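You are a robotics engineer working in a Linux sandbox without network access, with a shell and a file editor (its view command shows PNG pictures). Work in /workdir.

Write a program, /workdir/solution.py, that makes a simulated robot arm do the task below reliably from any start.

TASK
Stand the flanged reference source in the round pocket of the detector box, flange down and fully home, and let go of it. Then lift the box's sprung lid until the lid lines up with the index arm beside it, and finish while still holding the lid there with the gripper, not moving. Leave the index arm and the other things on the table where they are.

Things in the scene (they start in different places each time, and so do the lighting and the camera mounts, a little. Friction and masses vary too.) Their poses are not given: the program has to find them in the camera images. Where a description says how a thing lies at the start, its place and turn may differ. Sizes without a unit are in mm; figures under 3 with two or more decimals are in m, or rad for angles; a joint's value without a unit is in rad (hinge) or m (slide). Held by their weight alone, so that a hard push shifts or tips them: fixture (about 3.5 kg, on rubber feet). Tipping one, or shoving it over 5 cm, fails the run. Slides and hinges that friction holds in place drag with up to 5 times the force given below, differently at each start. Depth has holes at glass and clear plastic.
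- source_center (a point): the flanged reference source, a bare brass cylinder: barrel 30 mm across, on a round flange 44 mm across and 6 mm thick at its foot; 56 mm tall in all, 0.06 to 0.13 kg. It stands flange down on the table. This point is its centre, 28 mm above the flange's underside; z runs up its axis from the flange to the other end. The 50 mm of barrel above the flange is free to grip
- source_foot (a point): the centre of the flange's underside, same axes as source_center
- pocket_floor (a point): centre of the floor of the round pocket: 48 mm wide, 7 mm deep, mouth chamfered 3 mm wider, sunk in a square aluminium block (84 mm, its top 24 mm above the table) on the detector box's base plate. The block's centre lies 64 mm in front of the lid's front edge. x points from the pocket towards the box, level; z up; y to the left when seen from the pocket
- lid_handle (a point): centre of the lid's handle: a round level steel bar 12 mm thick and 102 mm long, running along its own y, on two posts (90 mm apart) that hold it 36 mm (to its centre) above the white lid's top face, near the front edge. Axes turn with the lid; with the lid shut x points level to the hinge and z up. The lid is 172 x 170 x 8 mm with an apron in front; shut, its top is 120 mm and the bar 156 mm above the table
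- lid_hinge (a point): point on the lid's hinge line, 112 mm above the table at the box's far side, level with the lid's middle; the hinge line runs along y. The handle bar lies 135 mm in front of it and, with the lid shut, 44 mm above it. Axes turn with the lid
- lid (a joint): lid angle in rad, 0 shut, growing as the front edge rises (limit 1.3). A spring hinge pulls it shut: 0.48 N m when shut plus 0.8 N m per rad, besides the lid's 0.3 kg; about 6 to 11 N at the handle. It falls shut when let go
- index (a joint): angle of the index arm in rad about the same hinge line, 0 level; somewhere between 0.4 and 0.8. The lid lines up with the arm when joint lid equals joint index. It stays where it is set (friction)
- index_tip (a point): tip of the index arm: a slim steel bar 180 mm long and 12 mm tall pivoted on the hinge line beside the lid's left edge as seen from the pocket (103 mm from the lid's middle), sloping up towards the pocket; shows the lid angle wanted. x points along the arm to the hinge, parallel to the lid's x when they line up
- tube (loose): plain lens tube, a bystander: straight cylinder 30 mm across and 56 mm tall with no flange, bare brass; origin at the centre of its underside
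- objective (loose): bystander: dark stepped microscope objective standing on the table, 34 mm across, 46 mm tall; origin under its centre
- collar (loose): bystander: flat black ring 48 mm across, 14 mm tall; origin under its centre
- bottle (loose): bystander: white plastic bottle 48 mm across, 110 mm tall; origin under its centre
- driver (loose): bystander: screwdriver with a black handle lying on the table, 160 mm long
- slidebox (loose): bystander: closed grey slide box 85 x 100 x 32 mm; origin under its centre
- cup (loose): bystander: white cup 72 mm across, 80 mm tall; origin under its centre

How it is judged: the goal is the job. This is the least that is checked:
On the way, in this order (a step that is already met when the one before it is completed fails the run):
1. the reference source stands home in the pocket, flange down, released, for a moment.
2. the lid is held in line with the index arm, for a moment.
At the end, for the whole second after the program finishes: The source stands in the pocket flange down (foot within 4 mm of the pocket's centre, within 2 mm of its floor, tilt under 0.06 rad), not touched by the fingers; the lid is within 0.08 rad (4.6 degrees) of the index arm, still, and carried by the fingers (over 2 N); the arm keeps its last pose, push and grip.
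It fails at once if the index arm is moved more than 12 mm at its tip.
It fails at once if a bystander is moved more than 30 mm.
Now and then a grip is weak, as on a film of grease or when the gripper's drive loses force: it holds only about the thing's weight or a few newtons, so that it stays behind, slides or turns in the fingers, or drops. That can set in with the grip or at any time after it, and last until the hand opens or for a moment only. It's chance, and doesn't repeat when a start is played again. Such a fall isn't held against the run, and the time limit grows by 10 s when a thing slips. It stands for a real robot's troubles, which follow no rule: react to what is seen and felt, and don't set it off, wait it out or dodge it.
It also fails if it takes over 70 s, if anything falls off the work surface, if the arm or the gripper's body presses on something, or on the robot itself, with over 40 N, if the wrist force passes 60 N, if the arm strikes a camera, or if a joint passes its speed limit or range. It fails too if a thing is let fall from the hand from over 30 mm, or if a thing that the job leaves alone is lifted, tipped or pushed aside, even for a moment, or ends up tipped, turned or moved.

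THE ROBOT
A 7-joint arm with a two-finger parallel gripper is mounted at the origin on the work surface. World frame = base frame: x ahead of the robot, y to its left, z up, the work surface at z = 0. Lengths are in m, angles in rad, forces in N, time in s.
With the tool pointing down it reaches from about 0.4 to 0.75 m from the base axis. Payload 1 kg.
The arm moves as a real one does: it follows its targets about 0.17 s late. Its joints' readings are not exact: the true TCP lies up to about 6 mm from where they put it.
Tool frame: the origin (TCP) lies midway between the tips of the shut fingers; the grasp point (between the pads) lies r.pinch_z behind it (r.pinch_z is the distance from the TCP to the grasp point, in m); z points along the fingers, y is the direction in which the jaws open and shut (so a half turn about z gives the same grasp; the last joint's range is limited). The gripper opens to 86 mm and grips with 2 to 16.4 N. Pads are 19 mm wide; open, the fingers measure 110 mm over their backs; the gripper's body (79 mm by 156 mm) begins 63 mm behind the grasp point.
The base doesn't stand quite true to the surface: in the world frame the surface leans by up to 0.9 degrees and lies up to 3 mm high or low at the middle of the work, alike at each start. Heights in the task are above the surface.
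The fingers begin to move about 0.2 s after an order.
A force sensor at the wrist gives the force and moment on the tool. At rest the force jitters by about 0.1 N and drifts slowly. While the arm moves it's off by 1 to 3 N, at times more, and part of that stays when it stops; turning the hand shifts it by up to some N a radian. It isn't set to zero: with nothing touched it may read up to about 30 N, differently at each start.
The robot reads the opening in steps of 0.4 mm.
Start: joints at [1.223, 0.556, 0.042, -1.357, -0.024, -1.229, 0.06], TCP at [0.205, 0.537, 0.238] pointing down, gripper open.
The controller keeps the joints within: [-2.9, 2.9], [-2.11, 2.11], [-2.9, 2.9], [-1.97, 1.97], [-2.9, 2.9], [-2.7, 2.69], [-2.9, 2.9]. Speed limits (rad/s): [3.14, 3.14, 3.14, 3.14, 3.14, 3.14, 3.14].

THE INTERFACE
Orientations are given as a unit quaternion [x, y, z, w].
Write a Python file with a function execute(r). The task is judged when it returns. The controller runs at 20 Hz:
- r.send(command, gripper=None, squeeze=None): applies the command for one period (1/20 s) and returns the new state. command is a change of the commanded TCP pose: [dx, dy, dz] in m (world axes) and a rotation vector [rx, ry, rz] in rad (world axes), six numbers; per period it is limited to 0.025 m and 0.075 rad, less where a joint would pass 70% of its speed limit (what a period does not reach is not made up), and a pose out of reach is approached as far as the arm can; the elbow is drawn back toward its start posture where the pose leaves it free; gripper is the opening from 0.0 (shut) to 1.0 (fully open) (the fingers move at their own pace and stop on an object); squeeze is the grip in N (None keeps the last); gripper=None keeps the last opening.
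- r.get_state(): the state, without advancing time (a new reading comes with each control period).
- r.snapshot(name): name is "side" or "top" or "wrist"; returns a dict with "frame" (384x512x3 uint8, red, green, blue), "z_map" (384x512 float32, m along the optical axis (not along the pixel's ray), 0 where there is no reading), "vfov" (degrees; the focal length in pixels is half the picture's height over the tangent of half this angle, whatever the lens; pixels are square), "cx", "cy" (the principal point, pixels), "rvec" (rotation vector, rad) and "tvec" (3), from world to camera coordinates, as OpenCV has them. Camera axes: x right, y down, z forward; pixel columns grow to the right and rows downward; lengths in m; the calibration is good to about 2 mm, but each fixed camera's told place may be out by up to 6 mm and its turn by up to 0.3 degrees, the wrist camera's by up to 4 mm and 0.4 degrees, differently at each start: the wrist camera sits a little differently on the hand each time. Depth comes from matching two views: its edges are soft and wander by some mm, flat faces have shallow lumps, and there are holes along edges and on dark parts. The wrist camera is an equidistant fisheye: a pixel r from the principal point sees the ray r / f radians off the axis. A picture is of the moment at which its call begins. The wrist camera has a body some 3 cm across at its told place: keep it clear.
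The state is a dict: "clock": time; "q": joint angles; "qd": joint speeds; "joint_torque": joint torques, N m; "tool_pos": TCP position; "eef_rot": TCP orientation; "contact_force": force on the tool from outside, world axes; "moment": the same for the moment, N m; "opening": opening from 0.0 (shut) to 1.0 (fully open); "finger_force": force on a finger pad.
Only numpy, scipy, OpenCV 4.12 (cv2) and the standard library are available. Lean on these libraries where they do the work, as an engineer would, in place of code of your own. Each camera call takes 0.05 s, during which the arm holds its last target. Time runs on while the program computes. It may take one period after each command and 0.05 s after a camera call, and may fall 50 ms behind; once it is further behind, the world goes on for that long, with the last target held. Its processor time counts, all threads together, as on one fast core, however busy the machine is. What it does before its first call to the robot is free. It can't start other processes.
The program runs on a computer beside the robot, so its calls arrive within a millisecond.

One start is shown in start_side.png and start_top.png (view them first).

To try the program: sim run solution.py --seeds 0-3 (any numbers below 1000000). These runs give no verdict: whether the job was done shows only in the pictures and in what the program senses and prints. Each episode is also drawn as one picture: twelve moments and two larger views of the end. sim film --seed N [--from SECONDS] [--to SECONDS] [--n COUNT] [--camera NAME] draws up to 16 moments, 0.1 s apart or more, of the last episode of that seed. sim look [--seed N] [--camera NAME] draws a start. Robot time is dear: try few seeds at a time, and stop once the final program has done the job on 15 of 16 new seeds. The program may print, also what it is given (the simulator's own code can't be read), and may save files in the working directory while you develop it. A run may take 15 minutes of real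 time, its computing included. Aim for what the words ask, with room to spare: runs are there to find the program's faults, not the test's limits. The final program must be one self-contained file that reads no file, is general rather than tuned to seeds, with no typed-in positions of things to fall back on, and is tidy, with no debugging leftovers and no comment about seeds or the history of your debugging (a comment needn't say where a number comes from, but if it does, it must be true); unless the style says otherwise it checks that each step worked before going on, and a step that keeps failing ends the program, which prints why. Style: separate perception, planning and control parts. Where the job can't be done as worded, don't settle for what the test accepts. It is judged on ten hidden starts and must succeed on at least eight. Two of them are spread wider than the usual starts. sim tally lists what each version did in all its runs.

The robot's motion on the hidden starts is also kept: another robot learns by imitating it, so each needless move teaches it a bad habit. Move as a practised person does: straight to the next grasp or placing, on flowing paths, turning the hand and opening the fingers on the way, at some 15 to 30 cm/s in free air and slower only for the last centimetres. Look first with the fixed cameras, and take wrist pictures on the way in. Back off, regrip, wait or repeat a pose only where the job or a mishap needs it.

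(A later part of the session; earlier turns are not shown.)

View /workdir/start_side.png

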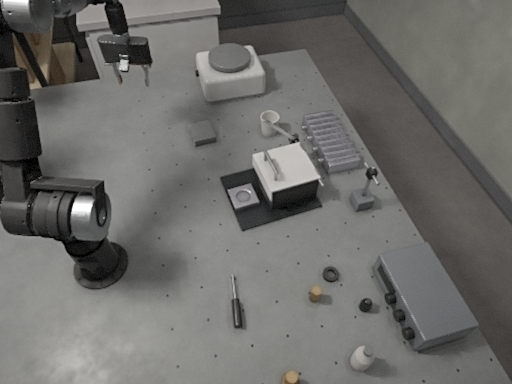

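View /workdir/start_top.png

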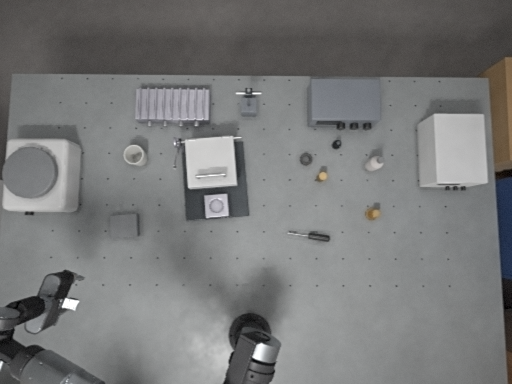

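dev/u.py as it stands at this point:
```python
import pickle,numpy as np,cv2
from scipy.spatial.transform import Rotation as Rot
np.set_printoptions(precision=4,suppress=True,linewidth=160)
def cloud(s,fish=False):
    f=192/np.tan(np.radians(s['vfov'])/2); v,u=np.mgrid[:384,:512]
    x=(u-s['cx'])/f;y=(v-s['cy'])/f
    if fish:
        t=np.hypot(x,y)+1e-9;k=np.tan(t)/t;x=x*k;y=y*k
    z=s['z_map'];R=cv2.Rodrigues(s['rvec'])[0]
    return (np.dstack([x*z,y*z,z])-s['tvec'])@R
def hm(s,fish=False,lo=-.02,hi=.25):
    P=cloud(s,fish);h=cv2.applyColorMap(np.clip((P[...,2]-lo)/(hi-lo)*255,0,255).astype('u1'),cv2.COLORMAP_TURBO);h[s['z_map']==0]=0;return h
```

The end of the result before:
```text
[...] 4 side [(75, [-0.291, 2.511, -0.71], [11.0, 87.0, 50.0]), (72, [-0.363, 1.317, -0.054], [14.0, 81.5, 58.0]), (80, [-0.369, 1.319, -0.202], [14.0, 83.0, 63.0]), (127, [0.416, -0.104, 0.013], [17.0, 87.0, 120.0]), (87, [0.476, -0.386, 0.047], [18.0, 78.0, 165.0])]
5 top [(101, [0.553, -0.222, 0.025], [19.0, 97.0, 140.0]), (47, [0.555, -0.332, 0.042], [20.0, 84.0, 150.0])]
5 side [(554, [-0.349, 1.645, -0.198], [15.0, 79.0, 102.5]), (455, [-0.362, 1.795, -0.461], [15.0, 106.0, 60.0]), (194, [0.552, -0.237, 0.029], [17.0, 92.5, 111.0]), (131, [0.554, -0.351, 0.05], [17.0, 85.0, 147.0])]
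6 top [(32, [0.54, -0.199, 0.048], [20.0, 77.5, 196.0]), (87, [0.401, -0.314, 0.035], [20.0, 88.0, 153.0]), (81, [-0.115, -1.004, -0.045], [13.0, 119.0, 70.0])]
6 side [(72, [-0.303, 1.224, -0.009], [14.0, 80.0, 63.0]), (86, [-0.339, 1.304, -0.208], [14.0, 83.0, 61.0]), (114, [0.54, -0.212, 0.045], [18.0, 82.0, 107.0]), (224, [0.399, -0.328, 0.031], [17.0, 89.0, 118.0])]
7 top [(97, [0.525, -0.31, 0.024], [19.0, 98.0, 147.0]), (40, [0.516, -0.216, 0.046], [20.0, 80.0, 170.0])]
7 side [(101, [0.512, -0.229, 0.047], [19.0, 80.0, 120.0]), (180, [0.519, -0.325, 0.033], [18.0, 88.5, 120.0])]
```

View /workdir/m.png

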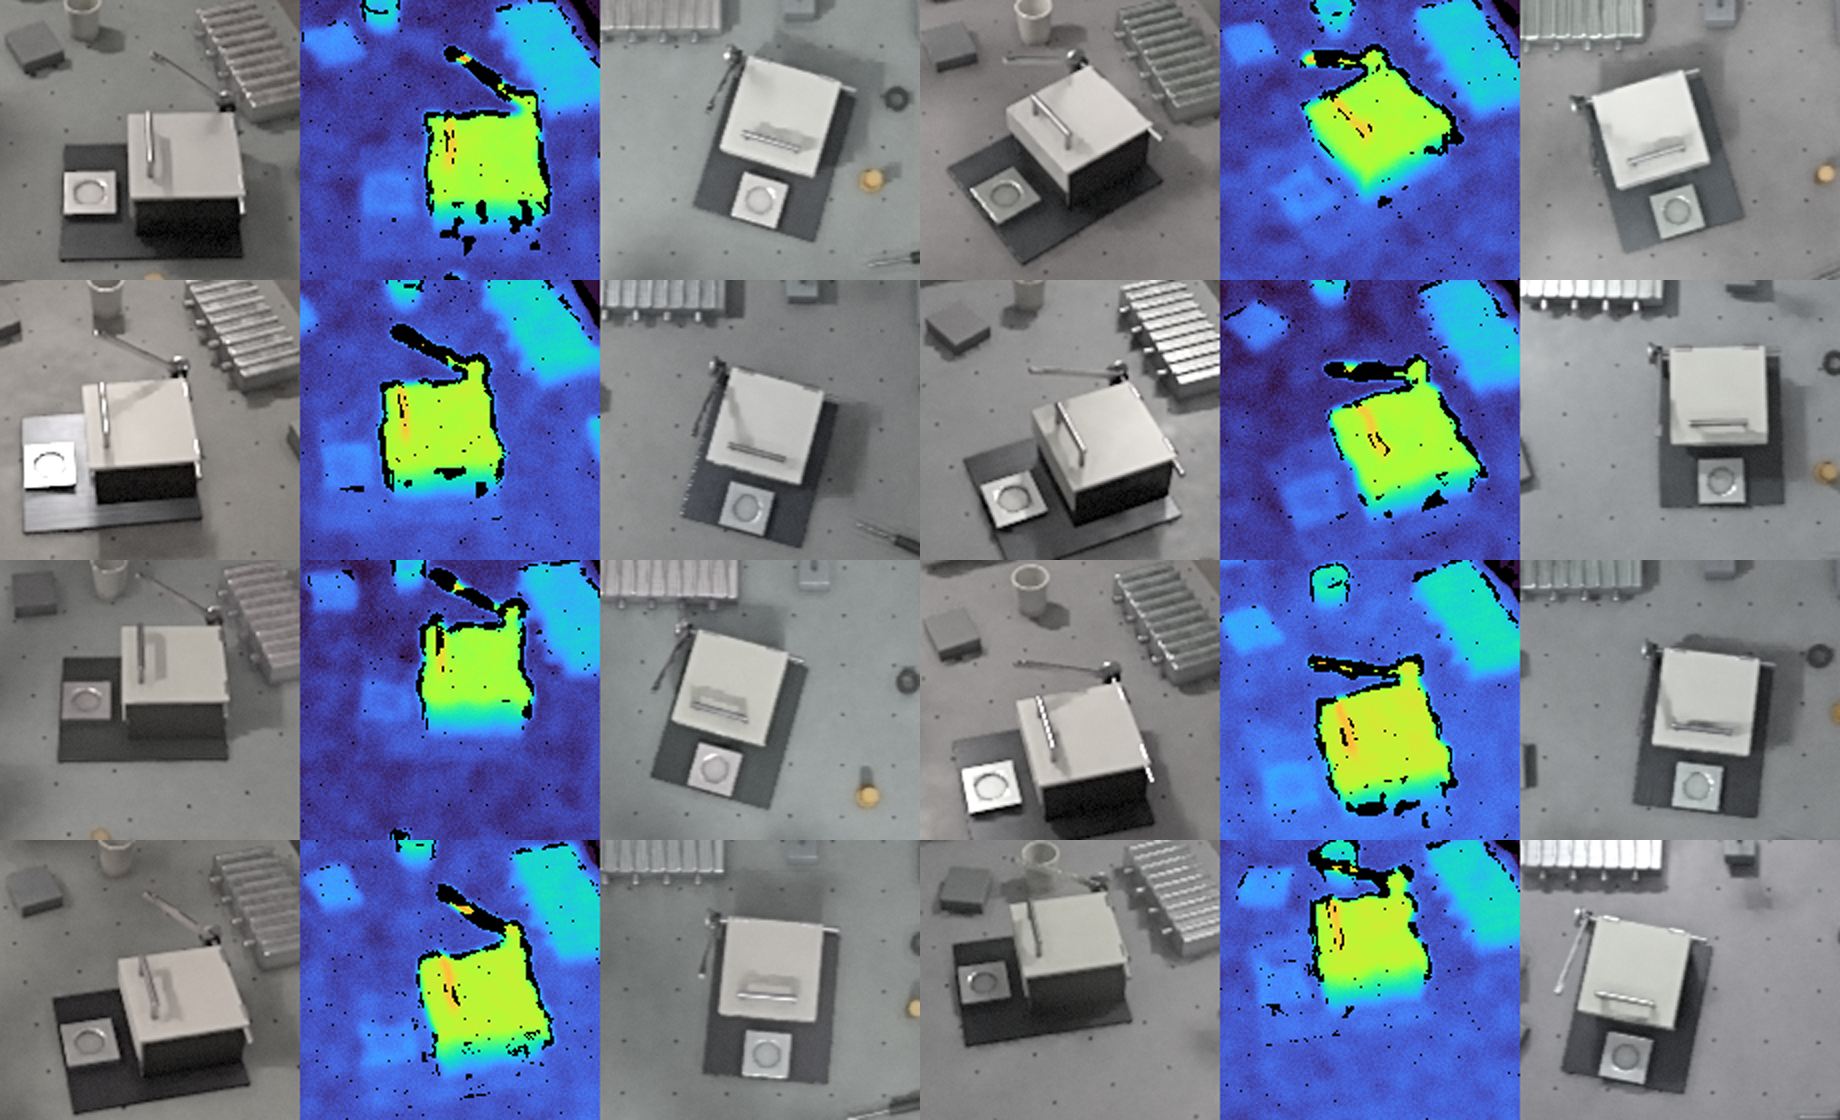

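```bash
cd /workdir/dev; cat u.py > explore.py; cat >> explore.py <<'E'
def rough(s):
    P=cloud(s);z0=np.median(P[150:300,100:400,2]);h=P[...,2]-z0
    m=((h>.1)&(h<.17)&(s['z_map']>0)&(abs(P[...,1])<.3)&(P[...,0]>.3)&(P[...,0]<.8)).astype('u1')
    m=cv2.morphologyEx(cv2.morphologyEx(m,cv2.MORPH_CLOSE,np.ones((3,3))),cv2.MORPH_OPEN,cv2.getStructuringElement(2,(15,15)))
    k,l,st,c=cv2.connectedComponentsWithStats(m);j=1+np.argmax(st[1:,4])
    c,wh,a=cv2.minAreaRect(P[l==j][:,:2][h[l==j]<.2].astype('f4'));a=np.radians((a+45)%90-45)
    m=cv2.inRange(cv2.cvtColor(s['frame'],cv2.COLOR_RGB2HSV),(8,70,40),(30,255,255));m[:,440:]=0
    k,l,st,_=cv2.connectedComponentsWithStats(m);j=1+np.argmax(st[1:,4])
    return np.array(c),a,np.median(P[(l==j)&(s['z_map']>0)],0)
def down(y): return Rot.from_euler('z',y)*Rot.from_euler('x',np.pi)
def execute(r):
    st=r.get_state();print(st['tool_pos'],st['clock']);p=st['tool_pos'].copy();R=Rot.from_quat(st['eef_rot'])
    top=r.snapshot('top');side=r.snapshot('side');c,a,src=rough(top);print(c,a,src)
    log=[];pics=[]
    def go(q,Q,T,shots=(),g=None,rest=0):
        nonlocal p,R
        n=int(T*20);p0,R0=p.copy(),R;rv=(Q*R0.inv()).as_rotvec()
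        for i in range(1,n+1+rest):
            u=min(i/n,1);s=u*u*(3-2*u);pn=p0+s*(np.array(q)-p0);Rn=Rot.from_rotvec(s*rv)*R0
            st=r.send(np.r_[pn-p,(Rn*R.inv()).as_rotvec()],gripper=g);p,R=pn,Rn;log.append((p,R.as_quat(),st))
            if i in [int(x*n) for x in shots] or (rest and i==n+rest): pics.append((r.get_state(),r.snapshot('wrist')))
    ex=np.array([np.cos(a),np.sin(a)]);pk=c-.15*ex
    go([.42,.25,.27],down(.5),2,(.9,))
    go([*pk,.27],down(a),1.6,(.3,.6,.9))
    go([*src[:2],.2],down(a),1.6,(.5,.9),g=.75)
    go([*src[:2],.10],down(a),1.,(.5,),rest=10)
    go([*pk,.12],down(a),1.6,(.5,.75),rest=10,g=.35)
    go([*pk,.27],down(a),1.)
    hb=c-.05*ex
    go([*hb,.27],down(a+np.pi/2),2.,(.3,.6),rest=10,g=.5)
    ax=np.array([-ex[1],ex[0],0])
    go([*(hb-.03*ex),.21],Rot.from_rotvec(-.45*ax)*down(a+np.pi/2),1.5,(.5,),rest=10)
    pickle.dump(dict(top=top,side=side,log=log,pics=pics),open(f'/workdir/dev/e_{int(top["frame"].sum())}.pkl','wb'))
E
cd ..; sim run dev/explore.py --seeds 2-3; ls dev pics
```

```text
seed 2: ran (16.5 s)
  peaks (forces smoothed over 0.04 s; joint_speed as a share of its limit): {'wrist_N': 2.4, 'joint_speed': 0.38}
  printed:
    [0.2024 0.5334 0.2288] 0.0
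    [0.5746 0.0754] -0.2431117201139544 [ 0.5627 -0.3886  0.0349]
seed 3: ran (16.5 s)
  peaks (forces smoothed over 0.04 s; joint_speed as a share of its limit): {'wrist_N': 1.9, 'joint_speed': 0.35}
  printed:
    [0.2024 0.5333 0.2289] 0.0
    [0.6066 0.0446] 0.018595382911639972 [ 0.4729 -0.159   0.0371]
seed 2 drawn, picture: /workdir/pics/film_10_2.png
seed 3 drawn, picture: /workdir/pics/film_10_3.png
2 run
dev:
e_65400949.pkl
e_72254494.pkl
explore.py
probe.py
s0.pkl
s1.pkl
s2.pkl
s3.pkl
s4.pkl
s5.pkl
s6.pkl
s7.pkl
u.py

pics:
film_10_2.png
film_10_3.png
look_1.png
look_2.png
look_3.png
look_4.png
look_5.png
look_6.png
look_7.png
look_8.png
look_9.png
```

```bash
cd /workdir/dev; mv e_654*.pkl e2.pkl; mv e_722*.pkl e3.pkl; python3 -c "
from u import *
d=pickle.load(open('e2.pkl','rb'))
o=[s['frame'][...,::-1] for _,s in d['pics']];print(len(o))
cv2.imwrite('../m.png',np.vstack([np.hstack(o[i:i+4]) for i in range(0,16,4)]))
o=[hm(s,True) for _,s in d['pics']]
cv2.imwrite('../m2.png',np.vstack([np.hstack(o[i:i+4]) for i in range(0,16,4)]))
L=d['log'];T=np.array([l[2]['clock'] for l in L]);C=np.array([l[0] for l in L])
for p,q,s in L[::5]:
  c=np.array([np.interp(s['clock']-.15,T,C[:,k]) for k in range(3)])
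  print(round(s['clock'],2),p,np.round(1e3*(s['tool_pos']-c),1),np.round((Rot.from_quat(s['eef_rot'])*Rot.from_quat(q).inv()).as_rotvec(),3),s['q'].round(2),s['contact_force'].round(1),round(s['opening'],2))
"
```

View /workdir/m.png

View /workdir/m2.png

View /workdir/pics/film_10_2.png

```text
16
0.15 [0.2028 0.5328 0.2289] [-0.2  0.9  0.7] [ 0.002 -0.001  0.001] [ 1.22  0.57  0.04 -1.37 -0.02 -1.23  0.06] [ -0.6  -4.2 -16.6] 1.0
0.4 [0.2156 0.5161 0.2313] [-0.7  3.6  3.8] [ 0.008 -0.003  0.037] [ 1.22  0.56  0.04 -1.37 -0.02 -1.23  0.06] [ -1.3  -3.4 -17. ] 1.0
0.65 [0.2427 0.4809 0.2365] [2.4 3.6 8.9] [ 0.015 -0.009  0.058] [ 1.19  0.52  0.01 -1.41 -0.01 -1.21  0.06] [ -1.3  -3.1 -16.3] 1.0
0.9 [0.279  0.4336 0.2433] [3.  4.1 9.9] [ 0.014 -0.012  0.074] [ 1.14  0.48 -0.04 -1.47  0.02 -1.19  0.06] [  0.2  -5.1 -16. ] 1.0
1.15 [0.3193 0.3811 0.251 ] [ 2.8  4.7 10. ] [ 0.013 -0.014  0.078] [ 1.06  0.44 -0.09 -1.51  0.04 -1.18  0.06] [ -0.7  -5.  -15. ] 1.0
1.4 [0.3587 0.3298 0.2584] [ 2.6  5.3 10.2] [ 0.012 -0.017  0.075] [ 0.97  0.41 -0.14 -1.54  0.05 -1.18  0.05] [  0.5  -5.6 -17.8] 1.0
1.65 [0.3919 0.2866 0.2647] [2.5 5.3 9.9] [ 0.011 -0.02   0.061] [ 0.88  0.4  -0.17 -1.54  0.07 -1.19  0.04] [ -0.5  -4.3 -16.4] 1.0
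1.9 [0.4139 0.2579 0.2688] [-0.1  3.   7.7] [ 0.006 -0.016  0.037] [ 0.79  0.39 -0.2  -1.54  0.08 -1.2   0.03] [ -0.7  -4.9 -15.1] 1.0
2.2 [0.42   0.2496 0.27  ] [ 1.5  4.  10.8] [ 0.01  -0.021  0.007] [ 0.74  0.39 -0.2  -1.52  0.08 -1.21  0.02] [ -0.5  -4.3 -16.5] 1.0
2.45 [0.4208 0.2372 0.27  ] [ 3.7  3.4 10.6] [ 0.01  -0.021  0.042] [ 0.72  0.39 -0.2  -1.52  0.08 -1.21  0.04] [ -0.7  -4.3 -16.6] 1.0
2.75 [0.4225 0.2121 0.27  ] [2.8 7.7 9.3] [ 0.004 -0.019  0.076] [ 0.7   0.38 -0.21 -1.54  0.08 -1.2   0.11] [ -0.2  -3.7 -17. ] 1.0
3.0 [0.4245 0.1807 0.27  ] [3.2 4.2 9.8] [-0.001 -0.021  0.107] [ 0.68  0.37 -0.24 -1.57  0.08 -1.2   0.19] [ -0.2  -4.7 -15.9] 1.0
3.3 [0.4265 0.1493 0.27  ] [ 3.2  7.1 10.1] [-0.005 -0.022  0.088] [ 0.64  0.36 -0.28 -1.59  0.09 -1.19  0.3 ] [ -0.2  -5.3 -16. ] 1.0
3.55 [0.4281 0.1243 0.27  ] [ 3.2  4.8 10.1] [-0.007 -0.021  0.083] [ 0.61  0.35 -0.3  -1.61  0.1  -1.18  0.38] [ -0.1  -4.1 -16.2] 1.0
3.85 [0.4289 0.1119 0.27  ] [2.8 5.5 9.8] [-0.007 -0.02   0.032] [ 0.57  0.34 -0.32 -1.62  0.1  -1.18  0.45] [ -0.9  -4.1 -15.4] 1.0
4.1 [0.4347 0.09   0.267 ] [3.4 0.6 9.8] [-0.005 -0.02  -0.005] [ 0.55  0.34 -0.31 -1.63  0.1  -1.18  0.46] [ -0.7  -4.3 -16.2] 1.0
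4.35 [0.4548 0.015  0.2565] [ 3.8  1.4 13.5] [-0.005 -0.028 -0.002] [ 0.44  0.34 -0.31 -1.63  0.1  -1.16  0.36] [ -1.3  -3.6 -16.2] 0.76
4.6 [ 0.4834 -0.0919  0.2415] [ 0.3  4.6 12. ] [-0.008 -0.021 -0.003] [ 0.23  0.39 -0.3  -1.6   0.12 -1.15  0.15] [ -0.4  -4.1 -15.5] 0.75
4.9 [ 0.5144 -0.2081  0.2253] [-1.1 11.8 12.9] [-0.009 -0.021 -0.004] [-0.05  0.49 -0.26 -1.49  0.13 -1.16 -0.09] [ -1.   -3.4 -16.1] 0.75
5.15 [ 0.5418 -0.3105  0.2109] [ 0.9  9.5 11.9] [-0.008 -0.02  -0.007] [-0.28  0.62 -0.2  -1.31  0.13 -1.2  -0.23] [ -1.4  -5.5 -17.1] 0.75
5.45 [ 0.5594 -0.3763  0.2017] [-1.9  8.8  9.6] [-0.009 -0.018 -0.011] [-0.47  0.77 -0.11 -1.06  0.08 -1.29 -0.32] [ -0.2  -6.4 -16.9] 0.75
5.7 [ 0.5627 -0.3886  0.1972] [-2.3  6.4  8.5] [-0.007 -0.016 -0.009] [-0.53  0.83 -0.07 -0.96  0.06 -1.34 -0.34] [ -0.4  -5.1 -16.4] 0.75
5.95 [ 0.5627 -0.3886  0.1718] [ 5.   3.9 11.6] [-0.011 -0.026  0.001] [-0.54  0.84 -0.05 -0.95  0.04 -1.32 -0.34] [ -0.3  -4.6 -15.9] 0.75
6.25 [ 0.5627 -0.3886  0.1352] [ 2.9  4.5 12.9] [-0.006 -0.018  0.001] [-0.55  0.86 -0.03 -1.01  0.03 -1.25 -0.34] [ -0.8  -5.  -16.4] 0.75
6.5 [ 0.5627 -0.3886  0.1061] [ 2.7  4.  10.5] [-0.006 -0.019 -0.   ] [-0.55  0.89 -0.02 -1.05  0.02 -1.18 -0.33] [ -0.6  -5.  -16.4] 0.75
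6.75 [ 0.5627 -0.3886  0.1   ] [ 2.4  4.  11.3] [-0.006 -0.018 -0.001] [-0.56  0.9  -0.01 -1.08  0.02 -1.14 -0.33] [  0.   -4.2 -16.7] 0.75
7.0 [ 0.5627 -0.3886  0.1   ] [2.6 3.8 9.2] [-0.007 -0.019 -0.001] [-0.56  0.91 -0.   -1.09  0.01 -1.13 -0.32] [ -0.4  -4.5 -16.2] 0.75
7.3 [ 0.5612 -0.383   0.1002] [2.1 4.1 7.1] [-0.006 -0.017 -0.001] [-0.57  0.9   0.01 -1.09 -0.   -1.13 -0.32] [ -0.6  -4.7 -15.7] 0.75
7.55 [ 0.5463 -0.3273  0.1025] [0.4 2.8 6.7] [-0.007 -0.017 -0.003] [-0.55  0.87  0.01 -1.17 -0.   -1.09 -0.29] [  0.1  -5.9 -15.8] 0.52
7.8 [ 0.5204 -0.2304  0.1063] [3.9 1.8 7.9] [-0.007 -0.018 -0.   ] [-0.44  0.76 -0.03 -1.38  0.02 -0.98 -0.23] [ -1.4  -5.4 -15.4] 0.35
8.1 [ 0.4896 -0.1152  0.1109] [8.  0.5 9.6] [-0.004 -0.018  0.009] [-0.21  0.63 -0.07 -1.64  0.06 -0.86 -0.08] [ -0.2  -2.5 -13.8] 0.35
8.35 [ 0.46   -0.0045  0.1154] [ 7.4  2.4 10.1] [-0.007 -0.021  0.004] [-0.01  0.55 -0.1  -1.78  0.07 -0.8   0.09] [ -0.3  -3.3 -16.4] 0.35
8.65 [0.4377 0.0787 0.1187] [ 7.4 -3.1 10.4] [-0.007 -0.022  0.004] [ 0.24  0.5  -0.13 -1.87  0.07 -0.76  0.31] [ -0.2  -6.2 -16.4] 0.35
8.9 [0.429  0.1115 0.12  ] [ 6.1  1.  10.5] [-0.004 -0.022  0.007] [ 0.38  0.48 -0.13 -1.88  0.07 -0.76  0.45] [ -0.6  -3.6 -16. ] 0.35
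9.15 [0.429  0.1115 0.12  ] [ 4.4  2.1 10.5] [-0.006 -0.023  0.001] [ 0.42  0.48 -0.14 -1.88  0.07 -0.76  0.49] [ -0.5  -5.  -16.4] 0.35
9.4 [0.429  0.1115 0.12  ] [ 3.8  3.3 10.5] [-0.007 -0.023 -0.001] [ 0.43  0.48 -0.14 -1.89  0.07 -0.76  0.49] [ -0.7  -4.6 -16.3] 0.35
9.7 [0.429  0.1115 0.1434] [-1.9  2.6  8.5] [-0.01  -0.008 -0.002] [ 0.43  0.48 -0.14 -1.89  0.07 -0.78  0.49] [ -0.3  -5.3 -17.2] 0.35
9.95 [0.429  0.1115 0.195 ] [-0.4  3.8  7.5] [-0.006 -0.012 -0.003] [ 0.43  0.42 -0.15 -1.84  0.06 -0.88  0.51] [ -0.7  -5.2 -16.9] 0.35
10.2 [0.429  0.1115 0.2466] [0.2 4.  5.5] [-0.005 -0.013 -0.003] [ 0.44  0.35 -0.15 -1.77  0.05 -1.02  0.52] [ -1.2  -5.4 -16.3] 0.35
10.45 [0.429  0.1115 0.27  ] [0.3 2.8 4.9] [-0.006 -0.016 -0.005] [ 0.44  0.3  -0.15 -1.69  0.04 -1.14  0.53] [ -0.7  -4.4 -16. ] 0.35
10.7 [0.4331 0.1104 0.27  ] [1.4 4.2 7.8] [-0.006 -0.017 -0.05 ] [ 0.43  0.29 -0.14 -1.67  0.03 -1.17  0.51] [ -0.2  -3.5 -16.5] 0.39
10.95 [0.4441 0.1077 0.27  ] [ 1.5  3.8 11.3] [-0.001 -0.023 -0.116] [ 0.4   0.29 -0.11 -1.66  0.03 -1.18  0.4 ] [ -0.5  -4.8 -16.2] 0.5
11.25 [0.4597 0.1038 0.27  ] [ 0.5  4.  12.6] [ 0.004 -0.025 -0.147] [ 0.35  0.3  -0.07 -1.63  0.02 -1.18  0.17] [ -1.5  -4.5 -16.4] 0.5
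11.5 [0.4775 0.0994 0.27  ] [ 1.   3.9 12.5] [ 0.009 -0.024 -0.183] [ 0.29  0.32 -0.02 -1.6   0.01 -1.19 -0.09] [ -1.   -4.3 -16.8] 0.5
11.8 [0.4953 0.095  0.27  ] [ 0.5  3.8 12.3] [ 0.014 -0.021 -0.14 ] [ 0.22  0.35  0.04 -1.56 -0.01 -1.21 -0.43] [ -0.6  -4.5 -15.7] 0.5
12.05 [0.5109 0.0912 0.27  ] [ 0.9  3.7 12.4] [ 0.017 -0.017 -0.156] [ 0.17  0.37  0.09 -1.52 -0.02 -1.23 -0.67] [ -0.3  -4.5 -16.2] 0.5
12.3 [0.5219 0.0884 0.27  ] [ 0.7  3.7 12.2] [ 0.019 -0.013 -0.113] [ 0.13  0.39  0.12 -1.49 -0.04 -1.25 -0.89] [ -0.   -4.6 -16. ] 0.5
12.55 [0.526  0.0874 0.27  ] [ 0.8  3.6 12. ] [ 0.019 -0.011 -0.043] [ 0.11  0.41  0.14 -1.46 -0.04 -1.26 -1.03] [ -0.1  -4.9 -16.6] 0.5
12.8 [0.526  0.0874 0.27  ] [ 2.3  4.  10.7] [ 0.02  -0.009 -0.003] [ 0.11  0.41  0.15 -1.46 -0.04 -1.26 -1.07] [ -0.3  -4.  -16.3] 0.5
13.05 [0.526  0.0874 0.27  ] [3.1 2.7 9.9] [ 0.018 -0.008 -0.001] [ 0.11  0.42  0.13 -1.45 -0.04 -1.26 -1.08] [ -0.2  -4.2 -16.3] 0.5
13.35 [0.5239 0.0879 0.2656] [ 5.7  4.1 10. ] [ 0.026  0.012 -0.   ] [ 0.13  0.42  0.12 -1.45 -0.04 -1.25 -1.08] [  0.8  -4.3 -16.1] 0.5
13.6 [0.5185 0.0893 0.2544] [3.8 5.5 7.1] [0.035 0.049 0.002] [ 0.17  0.4   0.09 -1.53 -0.05 -1.16 -1.07] [ -0.4  -5.  -16.2] 0.5
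13.85 [0.5115 0.091  0.24  ] [3.7 5.4 7.8] [0.037 0.064 0.003] [ 0.23  0.35  0.04 -1.65 -0.08 -1.   -1.02] [  0.1  -5.  -16.5] 0.5
14.15 [0.5045 0.0927 0.2256] [3.7 5.  8.3] [0.035 0.06  0.004] [ 0.33  0.32 -0.03 -1.79 -0.15 -0.8  -0.93] [  0.5  -4.4 -15.8] 0.5
14.4 [0.4991 0.0941 0.2144] [3.5 4.8 9.3] [0.031 0.046 0.005] [ 0.45  0.31 -0.13 -1.9  -0.24 -0.63 -0.82] [  0.2  -4.8 -17.2] 0.5
14.65 [0.4969 0.0946 0.21  ] [ 3.7  5.3 12.9] [0.024 0.01  0.012] [ 0.62  0.34 -0.3  -1.95 -0.25 -0.51 -0.79] [ -0.3  -4.  -15.9] 0.5
14.9 [0.4969 0.0946 0.21  ] [ 3.6  5.3 11.9] [ 0.02  -0.008  0.01 ] [ 0.68  0.36 -0.37 -1.95 -0.23 -0.47 -0.79] [ -0.3  -4.3 -16.1] 0.5
15.15 [0.4969 0.0946 0.21  ] [ 3.   3.9 10.2] [ 0.018 -0.007  0.008] [ 0.69  0.36 -0.38 -1.96 -0.23 -0.47 -0.79] [ -0.5  -4.  -16. ] 0.5
```

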